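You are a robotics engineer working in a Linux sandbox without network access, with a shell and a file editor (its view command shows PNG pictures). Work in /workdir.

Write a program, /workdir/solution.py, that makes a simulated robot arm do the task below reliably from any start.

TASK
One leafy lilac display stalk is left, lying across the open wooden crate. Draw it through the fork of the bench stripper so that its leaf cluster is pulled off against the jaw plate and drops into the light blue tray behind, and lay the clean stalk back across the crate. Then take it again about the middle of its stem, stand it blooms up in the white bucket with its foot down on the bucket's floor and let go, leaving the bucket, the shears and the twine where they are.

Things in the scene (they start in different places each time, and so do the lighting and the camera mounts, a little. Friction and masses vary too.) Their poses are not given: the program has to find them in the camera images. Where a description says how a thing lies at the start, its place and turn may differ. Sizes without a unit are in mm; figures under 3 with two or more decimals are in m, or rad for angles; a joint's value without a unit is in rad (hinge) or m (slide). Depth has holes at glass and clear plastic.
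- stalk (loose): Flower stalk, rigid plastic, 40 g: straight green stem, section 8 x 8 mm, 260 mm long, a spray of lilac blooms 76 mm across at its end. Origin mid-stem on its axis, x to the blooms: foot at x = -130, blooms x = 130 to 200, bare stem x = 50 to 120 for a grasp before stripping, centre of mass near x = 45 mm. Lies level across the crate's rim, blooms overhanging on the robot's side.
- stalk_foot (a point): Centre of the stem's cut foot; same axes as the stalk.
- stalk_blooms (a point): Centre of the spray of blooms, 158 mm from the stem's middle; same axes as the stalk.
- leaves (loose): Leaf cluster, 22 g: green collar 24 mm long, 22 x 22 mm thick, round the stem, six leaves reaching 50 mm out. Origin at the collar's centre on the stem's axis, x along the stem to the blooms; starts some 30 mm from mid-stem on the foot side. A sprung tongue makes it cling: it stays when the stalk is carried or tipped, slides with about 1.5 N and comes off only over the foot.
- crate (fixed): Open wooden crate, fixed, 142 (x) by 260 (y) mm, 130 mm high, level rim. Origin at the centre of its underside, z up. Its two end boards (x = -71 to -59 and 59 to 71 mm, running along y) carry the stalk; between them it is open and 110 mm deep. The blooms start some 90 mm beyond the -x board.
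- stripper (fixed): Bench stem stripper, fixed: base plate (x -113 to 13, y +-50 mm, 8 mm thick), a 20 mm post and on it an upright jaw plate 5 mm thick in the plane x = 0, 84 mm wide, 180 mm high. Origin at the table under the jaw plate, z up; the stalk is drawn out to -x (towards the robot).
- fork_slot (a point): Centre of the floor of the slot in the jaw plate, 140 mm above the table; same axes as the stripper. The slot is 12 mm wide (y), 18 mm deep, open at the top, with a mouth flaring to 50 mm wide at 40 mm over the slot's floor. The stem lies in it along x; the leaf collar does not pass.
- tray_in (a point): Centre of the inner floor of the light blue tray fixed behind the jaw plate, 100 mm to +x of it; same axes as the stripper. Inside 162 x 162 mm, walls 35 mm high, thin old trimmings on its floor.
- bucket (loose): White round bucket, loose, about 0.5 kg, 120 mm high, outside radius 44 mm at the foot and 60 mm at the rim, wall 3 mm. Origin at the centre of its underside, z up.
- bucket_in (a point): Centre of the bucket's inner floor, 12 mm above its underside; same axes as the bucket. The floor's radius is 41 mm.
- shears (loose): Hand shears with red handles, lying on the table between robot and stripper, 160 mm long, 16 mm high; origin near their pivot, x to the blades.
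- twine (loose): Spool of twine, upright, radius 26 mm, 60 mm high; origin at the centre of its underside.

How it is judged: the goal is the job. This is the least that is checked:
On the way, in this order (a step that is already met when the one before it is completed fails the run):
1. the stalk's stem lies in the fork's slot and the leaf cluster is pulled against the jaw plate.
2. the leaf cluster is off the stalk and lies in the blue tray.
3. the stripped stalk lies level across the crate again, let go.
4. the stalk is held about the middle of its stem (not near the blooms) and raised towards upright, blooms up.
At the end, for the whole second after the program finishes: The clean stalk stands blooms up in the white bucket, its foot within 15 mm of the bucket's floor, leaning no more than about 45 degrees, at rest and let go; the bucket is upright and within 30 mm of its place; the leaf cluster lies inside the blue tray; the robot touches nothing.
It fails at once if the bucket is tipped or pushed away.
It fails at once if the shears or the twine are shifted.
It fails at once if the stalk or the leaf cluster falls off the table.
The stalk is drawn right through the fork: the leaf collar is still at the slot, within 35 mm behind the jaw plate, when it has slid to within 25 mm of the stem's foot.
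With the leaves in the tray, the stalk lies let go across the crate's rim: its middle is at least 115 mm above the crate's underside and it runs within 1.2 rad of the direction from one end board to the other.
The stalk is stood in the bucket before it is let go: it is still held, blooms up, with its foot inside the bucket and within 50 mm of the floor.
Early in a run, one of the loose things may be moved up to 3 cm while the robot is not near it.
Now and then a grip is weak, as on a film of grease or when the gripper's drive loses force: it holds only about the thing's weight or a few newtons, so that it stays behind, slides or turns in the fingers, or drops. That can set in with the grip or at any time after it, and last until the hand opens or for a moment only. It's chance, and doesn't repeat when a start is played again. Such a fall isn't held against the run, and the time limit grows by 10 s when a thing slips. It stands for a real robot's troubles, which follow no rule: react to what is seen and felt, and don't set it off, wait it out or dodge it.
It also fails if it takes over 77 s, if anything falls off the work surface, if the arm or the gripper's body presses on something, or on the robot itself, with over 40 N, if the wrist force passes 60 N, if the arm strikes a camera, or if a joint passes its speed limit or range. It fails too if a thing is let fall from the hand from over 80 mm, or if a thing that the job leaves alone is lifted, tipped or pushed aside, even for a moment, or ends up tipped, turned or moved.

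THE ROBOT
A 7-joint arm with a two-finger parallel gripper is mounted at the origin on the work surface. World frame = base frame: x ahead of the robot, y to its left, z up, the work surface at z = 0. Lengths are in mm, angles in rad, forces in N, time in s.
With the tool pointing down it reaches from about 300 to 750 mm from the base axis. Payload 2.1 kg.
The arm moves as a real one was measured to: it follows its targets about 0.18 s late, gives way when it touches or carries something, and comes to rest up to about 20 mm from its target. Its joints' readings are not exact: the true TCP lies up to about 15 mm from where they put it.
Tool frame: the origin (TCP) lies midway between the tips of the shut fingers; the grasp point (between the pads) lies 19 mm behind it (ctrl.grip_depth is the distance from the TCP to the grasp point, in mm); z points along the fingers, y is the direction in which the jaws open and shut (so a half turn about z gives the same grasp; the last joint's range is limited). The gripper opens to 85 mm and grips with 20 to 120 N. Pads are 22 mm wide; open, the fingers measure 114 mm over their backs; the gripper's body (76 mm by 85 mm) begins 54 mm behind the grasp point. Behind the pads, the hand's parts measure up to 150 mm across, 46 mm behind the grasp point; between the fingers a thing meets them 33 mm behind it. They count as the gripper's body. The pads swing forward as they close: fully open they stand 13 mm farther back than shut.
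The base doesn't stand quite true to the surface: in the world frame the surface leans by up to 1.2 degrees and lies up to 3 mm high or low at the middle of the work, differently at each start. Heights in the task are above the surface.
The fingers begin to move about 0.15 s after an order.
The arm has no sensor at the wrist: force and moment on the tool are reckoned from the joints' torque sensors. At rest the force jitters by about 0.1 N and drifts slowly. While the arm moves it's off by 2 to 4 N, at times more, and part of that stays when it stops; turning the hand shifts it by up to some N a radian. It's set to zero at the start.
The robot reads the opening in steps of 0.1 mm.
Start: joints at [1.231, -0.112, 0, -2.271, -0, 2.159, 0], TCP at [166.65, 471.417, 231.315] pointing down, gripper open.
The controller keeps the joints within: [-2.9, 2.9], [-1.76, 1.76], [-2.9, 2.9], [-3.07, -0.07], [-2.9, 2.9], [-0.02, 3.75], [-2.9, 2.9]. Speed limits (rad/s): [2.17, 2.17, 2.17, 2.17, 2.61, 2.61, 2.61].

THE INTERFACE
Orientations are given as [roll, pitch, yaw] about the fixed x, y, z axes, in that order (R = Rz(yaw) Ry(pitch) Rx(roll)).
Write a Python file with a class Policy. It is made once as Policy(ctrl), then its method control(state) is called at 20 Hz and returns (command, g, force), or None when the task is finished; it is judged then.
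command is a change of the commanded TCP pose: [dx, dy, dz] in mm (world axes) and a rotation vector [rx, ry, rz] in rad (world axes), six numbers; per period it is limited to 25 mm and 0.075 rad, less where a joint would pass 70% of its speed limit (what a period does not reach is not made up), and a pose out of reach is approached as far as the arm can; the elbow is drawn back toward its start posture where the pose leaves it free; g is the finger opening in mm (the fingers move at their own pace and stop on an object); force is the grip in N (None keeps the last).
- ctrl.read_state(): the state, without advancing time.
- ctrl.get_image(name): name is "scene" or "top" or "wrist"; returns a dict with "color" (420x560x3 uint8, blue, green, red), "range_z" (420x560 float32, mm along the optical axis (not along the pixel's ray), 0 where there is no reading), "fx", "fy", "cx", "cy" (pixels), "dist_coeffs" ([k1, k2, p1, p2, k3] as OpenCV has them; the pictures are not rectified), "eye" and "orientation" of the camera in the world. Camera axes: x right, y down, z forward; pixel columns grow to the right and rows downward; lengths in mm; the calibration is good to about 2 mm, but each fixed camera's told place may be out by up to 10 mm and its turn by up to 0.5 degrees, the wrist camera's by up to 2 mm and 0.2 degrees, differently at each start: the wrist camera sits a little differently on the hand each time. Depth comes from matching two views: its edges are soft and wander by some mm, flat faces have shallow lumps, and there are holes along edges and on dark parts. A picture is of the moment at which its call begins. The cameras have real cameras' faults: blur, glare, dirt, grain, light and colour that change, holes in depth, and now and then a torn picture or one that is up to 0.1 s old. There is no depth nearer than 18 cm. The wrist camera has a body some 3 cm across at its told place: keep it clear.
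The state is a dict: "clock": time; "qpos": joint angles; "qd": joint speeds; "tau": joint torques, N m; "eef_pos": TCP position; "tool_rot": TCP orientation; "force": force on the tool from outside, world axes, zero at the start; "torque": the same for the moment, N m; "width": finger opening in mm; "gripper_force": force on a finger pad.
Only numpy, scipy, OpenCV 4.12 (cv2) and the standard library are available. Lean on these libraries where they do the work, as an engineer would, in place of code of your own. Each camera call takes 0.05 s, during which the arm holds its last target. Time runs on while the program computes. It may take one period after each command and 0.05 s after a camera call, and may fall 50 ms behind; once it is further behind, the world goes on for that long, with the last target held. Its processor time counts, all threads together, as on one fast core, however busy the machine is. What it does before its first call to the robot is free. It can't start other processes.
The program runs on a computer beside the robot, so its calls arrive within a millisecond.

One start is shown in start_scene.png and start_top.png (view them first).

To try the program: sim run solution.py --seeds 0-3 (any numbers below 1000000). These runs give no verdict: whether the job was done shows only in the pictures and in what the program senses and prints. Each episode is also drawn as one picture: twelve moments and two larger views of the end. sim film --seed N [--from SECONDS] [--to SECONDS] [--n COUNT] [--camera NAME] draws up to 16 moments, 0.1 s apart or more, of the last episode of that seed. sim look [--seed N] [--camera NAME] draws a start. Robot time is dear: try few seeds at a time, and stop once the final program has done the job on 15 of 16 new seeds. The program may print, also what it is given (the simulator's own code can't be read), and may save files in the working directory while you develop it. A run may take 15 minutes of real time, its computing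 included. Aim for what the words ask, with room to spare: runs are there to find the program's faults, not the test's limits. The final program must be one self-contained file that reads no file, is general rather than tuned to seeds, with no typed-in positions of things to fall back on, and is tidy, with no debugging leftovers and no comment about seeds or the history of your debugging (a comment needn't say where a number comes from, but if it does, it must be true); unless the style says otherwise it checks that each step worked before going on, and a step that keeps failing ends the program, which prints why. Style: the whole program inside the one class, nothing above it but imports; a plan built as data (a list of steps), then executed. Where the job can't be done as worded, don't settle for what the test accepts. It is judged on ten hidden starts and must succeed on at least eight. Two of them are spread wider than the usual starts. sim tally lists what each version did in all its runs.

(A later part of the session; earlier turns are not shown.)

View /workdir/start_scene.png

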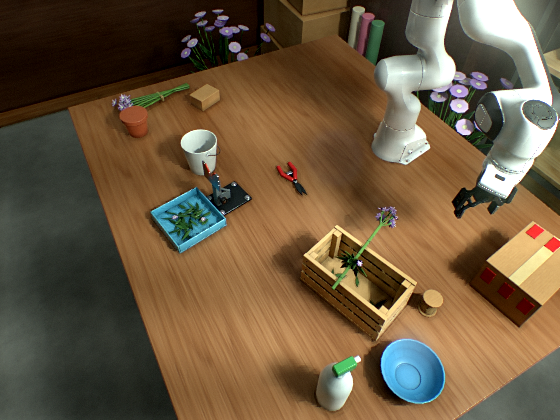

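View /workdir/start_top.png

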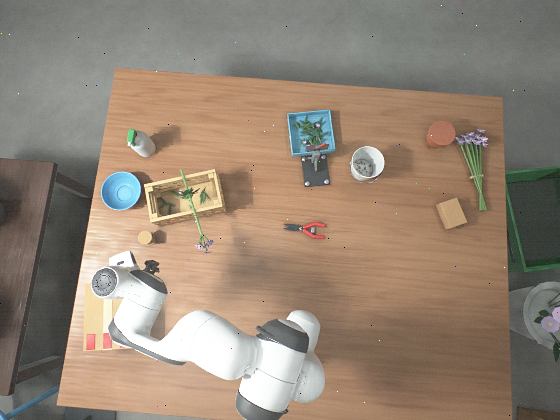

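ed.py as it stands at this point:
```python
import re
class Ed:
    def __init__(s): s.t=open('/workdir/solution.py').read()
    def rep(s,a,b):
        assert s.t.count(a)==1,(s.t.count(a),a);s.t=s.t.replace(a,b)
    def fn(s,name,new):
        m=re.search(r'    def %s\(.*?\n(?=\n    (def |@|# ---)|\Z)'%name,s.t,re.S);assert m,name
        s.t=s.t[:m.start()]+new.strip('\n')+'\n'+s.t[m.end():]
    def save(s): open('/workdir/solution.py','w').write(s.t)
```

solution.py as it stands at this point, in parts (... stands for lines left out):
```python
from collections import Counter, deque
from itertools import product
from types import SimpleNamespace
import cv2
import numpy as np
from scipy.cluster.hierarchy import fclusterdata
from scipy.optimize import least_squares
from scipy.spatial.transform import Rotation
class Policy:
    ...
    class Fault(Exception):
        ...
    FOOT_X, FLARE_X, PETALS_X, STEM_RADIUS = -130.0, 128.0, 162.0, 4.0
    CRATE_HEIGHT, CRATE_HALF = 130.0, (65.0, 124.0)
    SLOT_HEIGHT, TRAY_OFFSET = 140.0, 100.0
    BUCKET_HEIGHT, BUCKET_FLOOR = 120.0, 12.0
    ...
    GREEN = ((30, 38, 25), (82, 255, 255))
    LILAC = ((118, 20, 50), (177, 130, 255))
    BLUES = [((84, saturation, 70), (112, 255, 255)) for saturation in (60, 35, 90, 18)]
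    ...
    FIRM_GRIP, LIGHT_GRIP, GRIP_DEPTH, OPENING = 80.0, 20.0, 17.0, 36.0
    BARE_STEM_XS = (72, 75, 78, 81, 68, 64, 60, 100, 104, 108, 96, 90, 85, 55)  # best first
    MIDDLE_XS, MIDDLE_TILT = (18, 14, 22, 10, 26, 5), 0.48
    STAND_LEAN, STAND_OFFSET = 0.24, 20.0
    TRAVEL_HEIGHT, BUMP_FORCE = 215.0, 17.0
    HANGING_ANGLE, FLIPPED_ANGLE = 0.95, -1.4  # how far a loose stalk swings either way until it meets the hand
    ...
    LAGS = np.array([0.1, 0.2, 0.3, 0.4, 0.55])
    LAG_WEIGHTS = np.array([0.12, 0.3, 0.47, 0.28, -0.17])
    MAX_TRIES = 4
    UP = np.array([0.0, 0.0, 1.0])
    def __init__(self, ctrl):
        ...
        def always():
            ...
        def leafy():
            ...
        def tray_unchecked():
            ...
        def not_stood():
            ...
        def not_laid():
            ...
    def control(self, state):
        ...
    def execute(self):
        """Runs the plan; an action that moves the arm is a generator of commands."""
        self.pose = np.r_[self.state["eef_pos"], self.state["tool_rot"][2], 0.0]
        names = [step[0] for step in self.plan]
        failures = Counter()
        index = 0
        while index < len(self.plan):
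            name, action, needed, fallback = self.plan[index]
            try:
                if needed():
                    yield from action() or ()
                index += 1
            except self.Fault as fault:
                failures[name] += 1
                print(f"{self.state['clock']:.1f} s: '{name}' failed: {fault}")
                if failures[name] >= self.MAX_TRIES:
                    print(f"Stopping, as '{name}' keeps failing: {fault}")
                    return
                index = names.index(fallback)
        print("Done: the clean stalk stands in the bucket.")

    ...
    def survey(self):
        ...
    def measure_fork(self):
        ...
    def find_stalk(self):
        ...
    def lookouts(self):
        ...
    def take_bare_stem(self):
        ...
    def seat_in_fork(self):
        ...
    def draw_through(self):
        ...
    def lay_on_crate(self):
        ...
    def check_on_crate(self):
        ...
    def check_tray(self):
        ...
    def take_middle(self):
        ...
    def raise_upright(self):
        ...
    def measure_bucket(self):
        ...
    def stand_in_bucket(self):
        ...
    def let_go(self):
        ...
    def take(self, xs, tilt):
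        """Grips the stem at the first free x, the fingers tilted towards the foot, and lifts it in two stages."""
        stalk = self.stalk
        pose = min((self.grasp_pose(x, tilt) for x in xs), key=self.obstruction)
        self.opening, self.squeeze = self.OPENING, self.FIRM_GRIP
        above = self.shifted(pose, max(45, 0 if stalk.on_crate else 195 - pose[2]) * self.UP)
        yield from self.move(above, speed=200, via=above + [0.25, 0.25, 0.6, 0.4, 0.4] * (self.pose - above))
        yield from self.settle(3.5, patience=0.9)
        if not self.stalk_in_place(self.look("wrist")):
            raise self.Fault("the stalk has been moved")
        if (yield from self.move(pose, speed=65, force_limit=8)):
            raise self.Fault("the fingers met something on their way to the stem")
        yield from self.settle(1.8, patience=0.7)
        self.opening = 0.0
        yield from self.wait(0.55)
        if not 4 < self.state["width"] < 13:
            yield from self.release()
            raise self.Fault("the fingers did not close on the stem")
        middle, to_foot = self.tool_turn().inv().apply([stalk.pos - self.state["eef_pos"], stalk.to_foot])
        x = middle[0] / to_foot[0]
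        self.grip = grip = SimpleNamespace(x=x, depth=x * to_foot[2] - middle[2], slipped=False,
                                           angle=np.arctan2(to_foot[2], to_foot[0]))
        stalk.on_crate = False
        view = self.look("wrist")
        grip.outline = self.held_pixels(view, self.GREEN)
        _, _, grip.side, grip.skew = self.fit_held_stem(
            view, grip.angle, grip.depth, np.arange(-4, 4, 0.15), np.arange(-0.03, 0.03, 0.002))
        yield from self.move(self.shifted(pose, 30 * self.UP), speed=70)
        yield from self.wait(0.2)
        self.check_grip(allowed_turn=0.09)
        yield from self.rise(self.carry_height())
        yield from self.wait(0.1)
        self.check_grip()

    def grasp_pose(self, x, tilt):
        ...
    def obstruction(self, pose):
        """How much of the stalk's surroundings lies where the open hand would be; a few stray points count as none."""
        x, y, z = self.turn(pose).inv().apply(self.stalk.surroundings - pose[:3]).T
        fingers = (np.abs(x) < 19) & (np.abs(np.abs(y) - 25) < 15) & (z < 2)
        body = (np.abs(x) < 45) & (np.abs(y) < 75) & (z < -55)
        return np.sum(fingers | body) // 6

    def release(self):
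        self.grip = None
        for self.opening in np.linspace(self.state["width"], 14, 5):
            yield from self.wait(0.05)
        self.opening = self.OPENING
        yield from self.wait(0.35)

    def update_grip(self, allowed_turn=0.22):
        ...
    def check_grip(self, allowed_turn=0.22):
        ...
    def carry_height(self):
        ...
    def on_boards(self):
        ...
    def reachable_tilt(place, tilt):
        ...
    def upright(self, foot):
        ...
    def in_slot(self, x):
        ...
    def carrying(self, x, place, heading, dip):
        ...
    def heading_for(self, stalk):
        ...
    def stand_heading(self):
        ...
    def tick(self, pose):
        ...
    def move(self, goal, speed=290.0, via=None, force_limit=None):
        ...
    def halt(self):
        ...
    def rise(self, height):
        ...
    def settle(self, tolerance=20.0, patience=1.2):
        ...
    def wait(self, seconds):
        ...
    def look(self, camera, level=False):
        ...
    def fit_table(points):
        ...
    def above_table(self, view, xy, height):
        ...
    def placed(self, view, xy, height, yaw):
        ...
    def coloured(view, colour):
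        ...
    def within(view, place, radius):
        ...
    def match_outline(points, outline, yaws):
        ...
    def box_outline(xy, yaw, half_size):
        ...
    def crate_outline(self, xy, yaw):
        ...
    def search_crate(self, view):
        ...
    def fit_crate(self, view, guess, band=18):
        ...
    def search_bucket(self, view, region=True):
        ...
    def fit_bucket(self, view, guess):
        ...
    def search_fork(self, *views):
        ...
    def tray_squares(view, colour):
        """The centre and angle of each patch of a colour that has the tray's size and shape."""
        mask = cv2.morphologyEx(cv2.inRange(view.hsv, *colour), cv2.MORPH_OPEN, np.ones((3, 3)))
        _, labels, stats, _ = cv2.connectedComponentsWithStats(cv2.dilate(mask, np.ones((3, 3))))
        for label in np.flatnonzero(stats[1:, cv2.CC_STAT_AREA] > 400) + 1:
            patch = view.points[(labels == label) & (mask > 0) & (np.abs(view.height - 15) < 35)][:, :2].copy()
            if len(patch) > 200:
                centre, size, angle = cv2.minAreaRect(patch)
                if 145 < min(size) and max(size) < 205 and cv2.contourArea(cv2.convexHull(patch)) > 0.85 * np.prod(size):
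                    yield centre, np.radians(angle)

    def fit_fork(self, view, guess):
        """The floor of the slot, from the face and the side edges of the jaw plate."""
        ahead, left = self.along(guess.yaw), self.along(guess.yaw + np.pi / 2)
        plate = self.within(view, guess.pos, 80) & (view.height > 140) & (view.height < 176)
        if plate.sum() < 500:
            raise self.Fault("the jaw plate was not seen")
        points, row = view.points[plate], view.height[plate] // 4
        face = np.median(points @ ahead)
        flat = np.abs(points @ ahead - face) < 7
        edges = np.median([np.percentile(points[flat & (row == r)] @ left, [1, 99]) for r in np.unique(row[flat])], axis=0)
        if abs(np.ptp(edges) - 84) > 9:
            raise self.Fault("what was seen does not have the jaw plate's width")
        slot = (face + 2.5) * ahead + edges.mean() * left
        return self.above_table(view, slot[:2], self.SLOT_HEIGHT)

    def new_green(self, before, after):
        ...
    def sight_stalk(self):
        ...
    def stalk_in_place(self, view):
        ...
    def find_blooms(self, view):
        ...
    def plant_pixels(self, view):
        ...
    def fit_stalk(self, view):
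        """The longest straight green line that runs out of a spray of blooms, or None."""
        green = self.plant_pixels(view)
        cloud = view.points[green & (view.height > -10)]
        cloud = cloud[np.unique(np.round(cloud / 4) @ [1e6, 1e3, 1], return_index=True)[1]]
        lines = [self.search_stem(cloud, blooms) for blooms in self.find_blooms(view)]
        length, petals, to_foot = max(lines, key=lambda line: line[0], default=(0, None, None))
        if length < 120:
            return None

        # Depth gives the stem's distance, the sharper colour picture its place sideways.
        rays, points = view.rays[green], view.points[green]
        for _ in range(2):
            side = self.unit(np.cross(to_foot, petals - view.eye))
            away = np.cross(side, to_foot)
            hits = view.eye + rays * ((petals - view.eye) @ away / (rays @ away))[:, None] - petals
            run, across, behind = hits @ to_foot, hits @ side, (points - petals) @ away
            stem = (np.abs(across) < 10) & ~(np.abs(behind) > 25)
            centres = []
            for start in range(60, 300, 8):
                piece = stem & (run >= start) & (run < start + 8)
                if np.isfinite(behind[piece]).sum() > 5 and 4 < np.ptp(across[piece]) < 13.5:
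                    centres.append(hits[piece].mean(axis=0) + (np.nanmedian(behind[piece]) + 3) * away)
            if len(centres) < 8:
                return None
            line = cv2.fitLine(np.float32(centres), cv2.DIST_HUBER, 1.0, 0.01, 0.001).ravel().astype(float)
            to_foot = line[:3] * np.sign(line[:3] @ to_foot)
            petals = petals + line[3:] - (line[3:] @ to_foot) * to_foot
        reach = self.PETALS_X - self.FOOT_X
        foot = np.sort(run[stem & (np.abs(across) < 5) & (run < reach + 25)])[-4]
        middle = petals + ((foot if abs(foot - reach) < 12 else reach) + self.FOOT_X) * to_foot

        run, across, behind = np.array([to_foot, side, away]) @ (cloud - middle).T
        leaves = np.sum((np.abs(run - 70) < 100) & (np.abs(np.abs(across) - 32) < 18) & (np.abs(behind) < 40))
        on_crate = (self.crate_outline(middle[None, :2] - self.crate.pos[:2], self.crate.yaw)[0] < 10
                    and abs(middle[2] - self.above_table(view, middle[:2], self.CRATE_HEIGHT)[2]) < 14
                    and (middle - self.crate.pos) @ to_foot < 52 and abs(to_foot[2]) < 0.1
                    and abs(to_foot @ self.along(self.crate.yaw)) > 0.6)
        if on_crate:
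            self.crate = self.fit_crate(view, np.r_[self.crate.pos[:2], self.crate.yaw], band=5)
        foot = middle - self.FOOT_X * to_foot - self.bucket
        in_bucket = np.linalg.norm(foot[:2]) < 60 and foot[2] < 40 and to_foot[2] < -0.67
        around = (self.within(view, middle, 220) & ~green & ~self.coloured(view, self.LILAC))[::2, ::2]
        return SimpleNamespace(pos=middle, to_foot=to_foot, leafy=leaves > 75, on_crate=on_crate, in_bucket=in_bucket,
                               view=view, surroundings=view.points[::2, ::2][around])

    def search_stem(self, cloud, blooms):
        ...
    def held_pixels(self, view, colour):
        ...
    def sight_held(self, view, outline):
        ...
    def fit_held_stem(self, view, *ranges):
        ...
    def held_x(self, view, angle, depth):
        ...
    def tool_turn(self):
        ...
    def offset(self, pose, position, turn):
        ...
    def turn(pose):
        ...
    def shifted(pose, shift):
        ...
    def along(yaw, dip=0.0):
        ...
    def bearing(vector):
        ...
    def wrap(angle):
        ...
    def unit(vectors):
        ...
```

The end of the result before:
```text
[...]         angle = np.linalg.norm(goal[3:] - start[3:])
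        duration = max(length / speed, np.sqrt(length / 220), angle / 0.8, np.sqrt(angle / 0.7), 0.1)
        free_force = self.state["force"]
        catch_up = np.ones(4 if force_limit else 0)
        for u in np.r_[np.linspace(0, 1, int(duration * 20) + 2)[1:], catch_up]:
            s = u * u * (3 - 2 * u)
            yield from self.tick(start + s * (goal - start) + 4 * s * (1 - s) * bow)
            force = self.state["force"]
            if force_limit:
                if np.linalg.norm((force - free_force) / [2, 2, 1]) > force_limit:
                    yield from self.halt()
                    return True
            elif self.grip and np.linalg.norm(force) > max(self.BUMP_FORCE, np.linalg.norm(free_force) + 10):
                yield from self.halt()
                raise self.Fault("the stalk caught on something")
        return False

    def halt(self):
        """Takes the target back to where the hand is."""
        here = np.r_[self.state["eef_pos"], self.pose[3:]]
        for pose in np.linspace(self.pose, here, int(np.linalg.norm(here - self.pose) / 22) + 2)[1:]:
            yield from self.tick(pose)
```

```bash
cd /workdir; cat > e11.py <<'E'
from ed import *
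e=Ed()
e.rep('''        self.check_grip(allowed_turn=0.09)
''','''        self.check_grip(allowed_turn=0.09)
        if self.state["gripper_force"] < 8:
            raise self.Fault("the fingers have lost their force")
''')
e.rep('''        print("Done: the clean stalk stands in the bucket.")''','''        lean = np.degrees(np.arccos(-self.stalk.to_foot[2]))
        print(f"Done: the leaves are in the tray and the stalk stands in the bucket, leaning {lean:.0f} degrees.")''')
e.rep('''        for self.opening in np.linspace(self.state["width"], 14, 5):
''','''        for opening in np.linspace(self.state["width"], 14, 5):
            self.opening = opening
''')
e.rep('''    def release(self):
''','''    def release(self):
        """Opens the fingers, slowly at first."""
''')
e.rep('''                if 145 < min(size) and max(size) < 205 and cv2.contourArea(cv2.convexHull(patch)) > 0.85 * np.prod(size):''','''                square = cv2.contourArea(cv2.convexHull(patch)) > 0.85 * np.prod(size)
                if square and 145 < min(size) and max(size) < 205:''')
e.rep('''        edges = np.median([np.percentile(points[flat & (row == r)] @ left, [1, 99]) for r in np.unique(row[flat])], axis=0)''','''        edges = np.median([np.percentile(points[flat & (row == r)] @ left, [1, 99])
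                           for r in np.unique(row[flat])], axis=0)''')
e.rep('''        reach = self.PETALS_X - self.FOOT_X
''','''
        # The foot fixes the stalk lengthwise; the blooms do when the foot is hidden.
        reach = self.PETALS_X - self.FOOT_X
''')
e.save()
E
python3 e11.py; sed -n '470,$p' solution.py; sim run solution.py --seeds 100-107 | sed 's/(forces.*limit)//' | grep -v printed:
```

```text
    def halt(self):
        """Takes the target back to where the hand is."""
        here = np.r_[self.state["eef_pos"], self.pose[3:]]
        for pose in np.linspace(self.pose, here, int(np.linalg.norm(here - self.pose) / 22) + 2)[1:]:
            yield from self.tick(pose)

    def rise(self, height):
        if self.pose[2] < height - 3:
            yield from self.move(np.r_[self.pose[:2], height, self.pose[3:]])

    def settle(self, tolerance=20.0, patience=1.2):
        """Waits until the hand rests within a tolerance of its goal, twice that in height."""
        for _ in range(int(patience * 20)):
            before = self.state["eef_pos"]
            yield from self.tick(self.pose)
            now = self.state["eef_pos"]
            if np.linalg.norm((now - self.pose[:3]) / [1, 1, 2]) < tolerance and np.linalg.norm(now - before) < 0.4:
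                return

    def wait(self, seconds):
        for _ in range(round(seconds * 20)):
            yield from self.tick(self.pose)

    # ----------------------------------------------------------- perception

    def look(self, camera, level=False):
        """A picture with each pixel's ray, world point and height above the table (NaN without depth).

        The hand droops from the turn that its joints report. With level, the droop is measured
        anew, from how the table in the wrist picture leans against its known slope.
        """
        self.state = self.ctrl.read_state()
        image = self.ctrl.get_image(camera)
        depth = image["range_z"]
        matrix = np.array([[image["fx"], 0, image["cx"]], [0, image["fy"], image["cy"]], [0, 0, 1]])
        if camera not in self.rays:
            pixels = np.dstack(np.indices(depth.shape, np.float32)[::-1]).reshape(-1, 1, 2)
            flat = cv2.undistortPoints(pixels, matrix, np.asarray(image["dist_coeffs"]))
            self.rays[camera] = cv2.convertPointsToHomogeneous(flat).reshape(*depth.shape, 3)
        eye, turn = np.asarray(image["eye"]), Rotation.from_euler("xyz", image["orientation"])
        distance = np.where(depth > 0, depth, np.nan)[..., None]
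        sample = (self.rays[camera][::8, ::8] * distance[::8, ::8]).reshape(-1, 3)
        if level:
            lean = np.clip(self.fit_table(turn.apply(sample) + eye)[:2] - self.slope, -0.07, 0.07)
            self.droop = Rotation.from_rotvec([-lean[1], lean[0], 0])
        if camera == "wrist":
            eye, turn = self.state["eef_pos"] + self.droop.apply(eye - self.state["eef_pos"]), self.droop * turn
        table = self.fit_table(turn.apply(sample) + eye)
        rays = cv2.transform(self.rays[camera], turn.as_matrix())
        points = rays * distance + np.float32(eye)
        colour = cv2.medianBlur(image["color"], 3)
        return SimpleNamespace(
            colour=colour, hsv=cv2.cvtColor(colour, cv2.COLOR_BGR2HSV), eye=eye, rays=rays, depth=depth,
            points=points, table=table, focal=image["fx"], projection=matrix @ turn.as_matrix().T,
            height=cv2.transform(points, np.array([[-table[0], -table[1], 1, -table[2]]])))

    @staticmethod
    def fit_table(points):
        """The table as the coefficients of z = a x + b y + c."""
        points = points[np.abs(points[:, 2]) < 45].astype(float)
        if len(points) < 100:
            return np.zeros(3)
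        basis = np.c_[points[:, :2], np.ones(len(points))]
        table = np.array([0, 0, np.median(points[:, 2])])
        for tolerance in (20, 10, 5, 4):
            near = np.abs(basis @ table - points[:, 2]) < tolerance
            table = np.linalg.lstsq(basis[near], points[near, 2], rcond=None)[0]
        return table

    def above_table(self, view, xy, height):
        return np.r_[xy, view.table @ np.r_[xy, 1] + height]

    def placed(self, view, xy, height, yaw):
        """A frame above the table; dip is how the table falls along its x axis."""
        return SimpleNamespace(pos=self.above_table(view, xy, height), yaw=yaw,
                               dip=-view.table[:2] @ self.along(yaw)[:2])

    @staticmethod
    def coloured(view, colour):
        return cv2.inRange(view.hsv, *colour) > 0

    @staticmethod
    def within(view, place, radius):
        return np.hypot(view.points[..., 0] - place[0], view.points[..., 1] - place[1]) < radius

    @staticmethod
    def match_outline(points, outline, yaws):
        """The [x, y, yaw] in the arm's reach at which an outline (a signed distance) best fits the points."""
        cell = 8.0
        xs, ys = np.arange(150, 900, cell), np.arange(-750, 750, cell)
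        filled = (np.histogram2d(points[:, 0], points[:, 1], (xs, ys))[0] > 0).astype(np.float32)
        grid = (np.dstack(np.indices((45, 45))).reshape(-1, 2) - 22) * cell
        matches = []
        for yaw in yaws:
            distance = np.abs(outline(grid, yaw)).reshape(45, 45)
            kernel = np.select([distance < 9, distance < 16, distance < 45], [1.0, 0.0, -0.6])
            _, score, _, (j, i) = cv2.minMaxLoc(cv2.filter2D(filled, -1, kernel, borderType=cv2.BORDER_CONSTANT))
            matches.append((score, xs[i] + cell / 2, ys[j] + cell / 2, yaw))
        return np.array(max(matches)[1:])

    @staticmethod
    def box_outline(xy, yaw, half_size):
        cos, sin = np.cos(yaw), np.sin(yaw)
        return (np.abs(xy @ [[cos, -sin], [sin, cos]]) - half_size).max(axis=1)

    def crate_outline(self, xy, yaw):
        return self.box_outline(xy, yaw, self.CRATE_HALF)

    def search_crate(self, view):
        rim = view.points[(view.height > 105) & (view.height < 145)]
        return self.match_outline(rim, self.crate_outline, np.arange(-1.3, 1.31, 0.1))

    def fit_crate(self, view, guess, band=18):
        """The centre of the crate's rim, from a guess [x, y, yaw]."""
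        rim = view.points[(np.abs(view.height - self.CRATE_HEIGHT) < band) & ~self.coloured(view, self.GREEN)][:, :2]
        rim = rim[np.abs(self.crate_outline(rim - guess[:2], guess[2])) < 35]
        if len(rim) < 150:
            raise self.Fault("the crate's rim was not seen")
        rim = rim[::len(rim) // 600 + 1]
        fit = least_squares(lambda p: self.crate_outline(rim - p[:2], p[2]), guess,
                            loss="soft_l1", f_scale=5, x_scale=[1, 1, 0.01], max_nfev=20).x
        return self.placed(view, fit[:2], self.CRATE_HEIGHT, fit[2])

    def search_bucket(self, view, region=True):
        wall = view.points[region & (view.height > 70) & (view.height < 130)]
        wall = wall[self.crate_outline(wall[:, :2] - self.crate.pos[:2], self.crate.yaw) > 20]
        return self.match_outline(wall, lambda xy, _: np.linalg.norm(xy, axis=1) - 54, [0])

    def fit_bucket(self, view, guess):
        """The centre of the bucket's underside, from a cone fitted to its wall."""
        wall = self.within(view, guess, 115) & (view.height > 68) & (view.height < 116)
        if wall.sum() < 40:
            raise self.Fault("the bucket was not seen")
        stride = wall.sum() // 600 + 1
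        height = view.height[wall][::stride]
        xy = view.points[wall][::stride, :2] + np.outer(height, view.table[:2])
        radius = 41.5 + 16 * height / self.BUCKET_HEIGHT
        fit = least_squares(lambda p: np.linalg.norm(xy - p, axis=1) - radius, guess[:2], loss="cauchy", f_scale=4)
        if np.median(np.abs(fit.fun)) > 6:
            raise self.Fault("what was seen does not have the bucket's shape")
        return self.above_table(view, fit.x, 0)

    def search_fork(self, *views):
        """The slot, roughly: the square blue tray gives its place and the jaw plate its side."""
        for view, blue in product(views, self.BLUES):
            tall = view.points[(view.height > 110) & (view.height < 195)][:, :2]
            tall = tall[self.crate_outline(tall - self.crate.pos[:2], self.crate.yaw) > 20]
            candidates = [(0, 0, 0, 0)]
            for (centre, angle), quarter in product(self.tray_squares(view, blue), range(4)):
                yaw = self.wrap(angle + quarter * np.pi / 2)
                slot = centre - self.TRAY_OFFSET * self.along(yaw)[:2]
                if slot @ self.along(yaw)[:2] > 0:
                    candidates.append((np.sum(np.linalg.norm(tall - slot, axis=1) < 45), yaw, *slot))
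            support, yaw, *slot = max(candidates)
            if support >= 20:
                return self.placed(view, slot, self.SLOT_HEIGHT, yaw)
        raise self.Fault("the stripper and its tray were not seen")

    @staticmethod
    def tray_squares(view, colour):
        """The centre and angle of each patch of a colour that has the tray's size and shape."""
        mask = cv2.morphologyEx(cv2.inRange(view.hsv, *colour), cv2.MORPH_OPEN, np.ones((3, 3)))
        _, labels, stats, _ = cv2.connectedComponentsWithStats(cv2.dilate(mask, np.ones((3, 3))))
        for label in np.flatnonzero(stats[1:, cv2.CC_STAT_AREA] > 400) + 1:
            patch = view.points[(labels == label) & (mask > 0) & (np.abs(view.height - 15) < 35)][:, :2].copy()
            if len(patch) > 200:
                centre, size, angle = cv2.minAreaRect(patch)
                square = cv2.contourArea(cv2.convexHull(patch)) > 0.85 * np.prod(size)
                if square and 145 < min(size) and max(size) < 205:
                    yield centre, np.radians(angle)

    def fit_fork(self, view, guess):
        """The floor of the slot, from the face and the side edges of the jaw plate."""
        ahead, left = self.along(guess.yaw), self.along(guess.yaw + np.pi / 2)
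        plate = self.within(view, guess.pos, 80) & (view.height > 140) & (view.height < 176)
        if plate.sum() < 500:
            raise self.Fault("the jaw plate was not seen")
        points, row = view.points[plate], view.height[plate] // 4
        face = np.median(points @ ahead)
        flat = np.abs(points @ ahead - face) < 7
        edges = np.median([np.percentile(points[flat & (row == r)] @ left, [1, 99])
                           for r in np.unique(row[flat])], axis=0)
        if abs(np.ptp(edges) - 84) > 9:
            raise self.Fault("what was seen does not have the jaw plate's width")
        slot = (face + 2.5) * ahead + edges.mean() * left
        return self.above_table(view, slot[:2], self.SLOT_HEIGHT)

    def new_green(self, before, after):
        """The areas, in square mm, that have turned green inside the tray and around it."""
        centre = self.fork.pos + self.TRAY_OFFSET * self.along(self.fork.yaw)
        changed = self.coloured(after, self.GREEN) & ~self.coloured(before, self.GREEN)
        changed = cv2.morphologyEx(changed.astype(np.uint8), cv2.MORPH_OPEN, np.ones((2, 2))) > 0
        changed &= self.within(after, centre, 260) & (after.height < 80)
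        xy, areas = after.points[changed][:, :2], (after.depth[changed] / after.focal) ** 2
        inside = self.box_outline(xy - centre[:2], self.fork.yaw, (100, 100)) < 0
        off_crate = self.crate_outline(xy - self.crate.pos[:2], self.crate.yaw) > 30
        return areas[inside].sum(), areas[~inside & off_crate].sum()

    def sight_stalk(self):
        """Updates what is known of the stalk from the wrist camera; False if it is not in view."""
        stalk = self.fit_stalk(self.look("wrist", level=True)) or self.fit_stalk(self.look("wrist", level=True))
        if stalk:
            self.stalk = stalk
            self.last_seen = (stalk.pos, self.heading_for(stalk))
            self.stripped = self.leaves_in_tray or not stalk.leafy
        return stalk is not None

    def stalk_in_place(self, view):
        """False if the camera sees past the stem's expected place, and past those just beside it."""
        stem = self.stalk.pos - np.outer(np.arange(0, 120, 4), self.stalk.to_foot)
        shifts = np.outer(np.arange(-9, 10, 3), self.unit(np.cross(self.stalk.to_foot, self.UP)))
        pixels = (stem + shifts[:, None] - view.eye) @ view.projection.T
        seen = cv2.remap(view.depth, np.float32(pixels[..., :2] / pixels[..., 2:]), None, cv2.INTER_NEAREST)
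        return np.mean(seen > pixels[..., 2] + 40, axis=1).min() < 0.4

    def find_blooms(self, view):
        """The centres of up to three lilac clusters ahead of the arm and within its reach, the largest last."""
        lilac = self.coloured(view, self.LILAC) & (view.height > 6) & (view.height < 400)
        lilac &= self.within(view, (0, 0), 940) & (view.points[..., 0] > 100)
        stride = lilac.sum() // 500 + 1
        points, areas = view.points[lilac][::stride], stride * (view.depth[lilac][::stride] / view.focal) ** 2
        if len(points) < 10:
            return []
        labels = fclusterdata(points, 30, criterion="distance")
        areas = np.bincount(labels, areas)
        return [np.median(points[labels == label], axis=0) for label in np.argsort(areas)[-3:] if areas[label] > 80]

    def plant_pixels(self, view):
        """What is green and, as glare can wash out the colour, what is thin and is neither crate nor bucket."""
        depth = np.where(view.depth > 0, view.depth, 3000).astype(np.uint16)
        filled = np.where(view.depth > 0, depth, cv2.erode(depth, np.ones((3, 3))))
        thin = (cv2.morphologyEx(filled, cv2.MORPH_BLACKHAT, np.ones((21, 21))) > 35) & (view.height > 45)
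        xy = view.points[thin][:, :2]
        walls = np.abs(self.crate_outline(xy - self.crate.pos[:2], self.crate.yaw)) < 30
        walls |= np.abs(np.linalg.norm(xy - self.bucket[:2], axis=1) - 60) < 14
        thin[thin] = ~walls | (view.height[thin] > self.CRATE_HEIGHT + 5)
        return self.coloured(view, self.GREEN) | thin

    def fit_stalk(self, view):
        """The longest straight green line that runs out of a spray of blooms, or None."""
        green = self.plant_pixels(view)
        cloud = view.points[green & (view.height > -10)]
        cloud = cloud[np.unique(np.round(cloud / 4) @ [1e6, 1e3, 1], return_index=True)[1]]
        lines = [self.search_stem(cloud, blooms) for blooms in self.find_blooms(view)]
        length, petals, to_foot = max(lines, key=lambda line: line[0], default=(0, None, None))
        if length < 120:
            return None

        # Depth gives the stem's distance, the sharper colour picture its place sideways.
        rays, points = view.rays[green], view.points[green]
        for _ in range(2):
            side = self.unit(np.cross(to_foot, petals - view.eye))
            away = np.cross(side, to_foot)
            hits = view.eye + rays * ((petals - view.eye) @ away / (rays @ away))[:, None] - petals
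            run, across, behind = hits @ to_foot, hits @ side, (points - petals) @ away
            stem = (np.abs(across) < 10) & ~(np.abs(behind) > 25)
            centres = []
            for start in range(60, 300, 8):
                piece = stem & (run >= start) & (run < start + 8)
                if np.isfinite(behind[piece]).sum() > 5 and 4 < np.ptp(across[piece]) < 13.5:
                    centres.append(hits[piece].mean(axis=0) + (np.nanmedian(behind[piece]) + 3) * away)
            if len(centres) < 8:
                return None
            line = cv2.fitLine(np.float32(centres), cv2.DIST_HUBER, 1.0, 0.01, 0.001).ravel().astype(float)
            to_foot = line[:3] * np.sign(line[:3] @ to_foot)
            petals = petals + line[3:] - (line[3:] @ to_foot) * to_foot

        # The foot fixes the stalk lengthwise; the blooms do when the foot is hidden.
        reach = self.PETALS_X - self.FOOT_X
        foot = np.sort(run[stem & (np.abs(across) < 5) & (run < reach + 25)])[-4]
        middle = petals + ((foot if abs(foot - reach) < 12 else reach) + self.FOOT_X) * to_foot

        run, across, behind = np.array([to_foot, side, away]) @ (cloud - middle).T
        leaves = np.sum((np.abs(run - 70) < 100) & (np.abs(np.abs(across) - 32) < 18) & (np.abs(behind) < 40))
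        on_crate = (self.crate_outline(middle[None, :2] - self.crate.pos[:2], self.crate.yaw)[0] < 10
                    and abs(middle[2] - self.above_table(view, middle[:2], self.CRATE_HEIGHT)[2]) < 14
                    and (middle - self.crate.pos) @ to_foot < 52 and abs(to_foot[2]) < 0.1
                    and abs(to_foot @ self.along(self.crate.yaw)) > 0.6)
        if on_crate:
            self.crate = self.fit_crate(view, np.r_[self.crate.pos[:2], self.crate.yaw], band=5)
        foot = middle - self.FOOT_X * to_foot - self.bucket
        in_bucket = np.linalg.norm(foot[:2]) < 60 and foot[2] < 40 and to_foot[2] < -0.67
        around = (self.within(view, middle, 220) & ~green & ~self.coloured(view, self.LILAC))[::2, ::2]
        return SimpleNamespace(pos=middle, to_foot=to_foot, leafy=leaves > 75, on_crate=on_crate, in_bucket=in_bucket,
                               view=view, surroundings=view.points[::2, ::2][around])

    def search_stem(self, cloud, blooms):
        """RANSAC for the stem: (length seen, point of the line at the blooms, direction to the foot)."""
        cloud = cloud - blooms
        distance = np.linalg.norm(cloud, axis=1)
        near, far = cloud[(distance > 45) & (distance < 120)], cloud[(distance > 140) & (distance < 310)]
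        if min(len(near), len(far)) < 5:
            return 0, None, None
        random = np.random.default_rng(0)
        anchors = random.choice(near, 600)
        directions = self.unit(random.choice(far, 600) - anchors)
        anchors -= np.sum(anchors * directions, axis=1, keepdims=True) * directions
        likely = np.flatnonzero(np.linalg.norm(anchors, axis=1) < 35)[:120]
        cloud = cloud[distance < 320]
        best = (0, None, None)
        for anchor, direction in zip(anchors[likely], directions[likely]):
            offsets = cloud - anchor
            run = offsets @ direction
            on_line = (np.einsum("ij,ij->i", offsets, offsets) - run ** 2 < 4.5 ** 2) & (run > 40)
            length = 6 * len(np.unique(run[on_line] // 6))
            if length > best[0]:
                best = (length, blooms + anchor, direction)
        return best

    def held_pixels(self, view, colour):
        """The held stalk's pixels of a colour: they are too near the wrist camera to have depth."""
        near = self.coloured(view, colour) & (view.depth == 0)
        return cv2.morphologyEx(near.astype(np.uint8), cv2.MORPH_OPEN, np.ones((5, 5))) > 0

    def sight_held(self, view, outline):
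        """The held stalk's angle in the fingers, and where along it they grip."""
        grip = self.grip
        areas = outline.sum(), grip.outline.sum()
        if np.sum(outline & grip.outline) > max(0.82 * min(areas), 0.2 * max(areas)):
            return grip.angle, self.held_x(view, grip.angle, grip.depth)
        if self.held_pixels(view, self.LILAC)[:300].sum() > 24000:
            return self.HANGING_ANGLE, grip.x
        for blooms in self.find_blooms(view):  # swung so far from the camera that they have depth
            x, y, z = self.tool_turn().inv().apply(self.state["eef_pos"] - blooms) - [0, 0, grip.depth]
            if abs(y) < 25 and np.hypot(x, z) < self.PETALS_X - grip.x + 30:
                return np.arctan2(z, x), max(grip.x, self.PETALS_X - np.hypot(x, z))
        if outline[:260].sum() < 400:
            return self.FLIPPED_ANGLE, grip.x
        angle, depth, _, _ = self.fit_held_stem(
            view, np.arange(-1.1, 1.0, 0.02), grip.depth + np.arange(-16, 17, 4), grip.side, grip.skew)
        return angle, self.held_x(view, angle, depth)

    def fit_held_stem(self, view, *ranges):
        """The (angle, depth, side, skew) in the given ranges at which the stem's edges fit the picture best.

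        Angle and depth place the stem between the pads; side and skew take up the camera's mounting error.
        """
        options = [grid.reshape(-1, 1) for grid in np.meshgrid(*ranges)]
        angle, depth, side, skew = options
        run = np.linspace(14, np.clip(self.FLARE_X - self.grip.x - 12, 30, 85), 14)
        to_pixels = view.projection @ self.tool_turn().as_matrix()
        axis = np.dstack([-run * np.cos(angle), side + skew * run, -depth - run * np.sin(angle)])
        axis = axis @ to_pixels.T + view.projection @ (self.state["eef_pos"] - view.eye)
        blue, green, red = cv2.split(np.float32(view.colour))
        green = cv2.GaussianBlur(np.clip(7 * (2 * green - red - blue) / (red + green + blue + 15), -0.2, 1), (0, 0), 2)
        match = 0
        for y, weight in ((-5, -0.5), (-3.2, 0.5), (3.2, 0.5), (5, -0.5)):
            pixels = axis + y * to_pixels[:, 1]
            pixels = np.float32(pixels[..., :2] / pixels[..., 2:])
            match = match + weight * cv2.remap(green, pixels, None, cv2.INTER_LINEAR).mean(axis=1)
        best = np.argmax(match - 0.01 * np.abs(depth[:, 0] - self.grip.depth))
        return [option[best, 0] for option in options]

    def held_x(self, view, angle, depth):
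        """Where the stem is gripped, from where it flares into the blooms; unchanged if they are out of view."""
        axes = (self.tool_turn() * Rotation.from_euler("y", -angle)).as_matrix()
        eye = (view.eye - self.state["eef_pos"] + depth * self.tool_turn().apply(self.UP)) @ axes
        rays = view.rays[self.held_pixels(view, self.GREEN)] @ axes
        hits = eye - rays * (eye[2] / rays[:, 2:])
        flare = -hits[(np.abs(np.abs(hits[:, 1] - self.grip.side) - 12) < 5) & (hits[:, 0] < -10), 0]
        if angle > 0.65 or len(flare) < 100 or self.held_pixels(view, self.LILAC)[:250, 200:480].sum() < 1000:
            return self.grip.x
        return self.FLARE_X - np.sort(flare)[30]

    # ------------------------------------------------------------- geometry

    def tool_turn(self):
        return self.droop * Rotation.from_euler("xyz", self.state["tool_rot"])

    def offset(self, pose, position, turn):
        """The shift and the rotation vector that lead from a position and turn to a pose."""
        return np.r_[pose[:3] - position, (self.turn(pose) * turn.inv()).as_rotvec()]

    @staticmethod
    def turn(pose):
        return Rotation.from_euler("xyz", [np.pi, -pose[4], pose[3]])

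    @staticmethod
    def shifted(pose, shift):
        return np.r_[pose[:3] + shift, pose[3:]]

    @staticmethod
    def along(yaw, dip=0.0):
        return np.array([np.cos(yaw) * np.cos(dip), np.sin(yaw) * np.cos(dip), -np.sin(dip)])

    @staticmethod
    def bearing(vector):
        return np.arctan2(vector[1], vector[0])

    @staticmethod
    def wrap(angle):
        return (angle + np.pi) % (2 * np.pi) - np.pi

    @staticmethod
    def unit(vectors):
        return vectors / np.linalg.norm(vectors, axis=-1, keepdims=True)
seed 100: ran (46.0 s)
  peaks : {'wrist_N': 5.92, 'joint_speed': 0.59}
    Done: the leaves are in the tray and the stalk stands in the bucket, leaning 41 degrees.
seed 101: ran (46.0 s)
  peaks : {'wrist_N': 7.3, 'joint_speed': 0.61}
    Done: the leaves are in the tray and the stalk stands in the bucket, leaning 40 degrees.
seed 102: ran (45.25 s)
  peaks : {'wrist_N': 5.57, 'joint_speed': 0.58}
    Done: the leaves are in the tray and the stalk stands in the bucket, leaning 39 degrees.
seed 103: ran (45.55 s)
  peaks : {'wrist_N': 6.71, 'joint_speed': 0.59}
    Done: the leaves are in the tray and the stalk stands in the bucket, leaning 41 degrees.
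seed 104: ran (44.1 s)
  peaks : {'wrist_N': 7.72, 'joint_speed': 0.6}
    Done: the leaves are in the tray and the stalk stands in the bucket, leaning 40 degrees.
seed 105: ran (44.9 s)
  peaks : {'wrist_N': 6.62, 'joint_speed': 0.6}
    Done: the leaves are in the tray and the stalk stands in the bucket, leaning 41 degrees.
seed 106: ran (44.75 s)
  peaks : {'wrist_N': 6.81, 'joint_speed': 0.63}
    Done: the leaves are in the tray and the stalk stands in the bucket, leaning 41 degrees.
seed 107: ran (43.2 s)
  peaks : {'wrist_N': 5.63, 'joint_speed': 0.59}
    Done: the leaves are in the tray and the stalk stands in the bucket, leaning 42 degrees.
seed 100 drawn, picture: /workdir/pics/film_51_100.png
seed 101 drawn, picture: /workdir/pics/film_51_101.png
seed 102 drawn, picture: /workdir/pics/film_51_102.png
seed 103 drawn, picture: /workdir/pics/film_51_103.png
seed 104 drawn, picture: /workdir/pics/film_51_104.png
seed 105 drawn, picture: /workdir/pics/film_51_105.png
seed 106 drawn, picture: /workdir/pics/film_51_106.png
seed 107 drawn, picture: /workdir/pics/film_51_107.png
8 run
```

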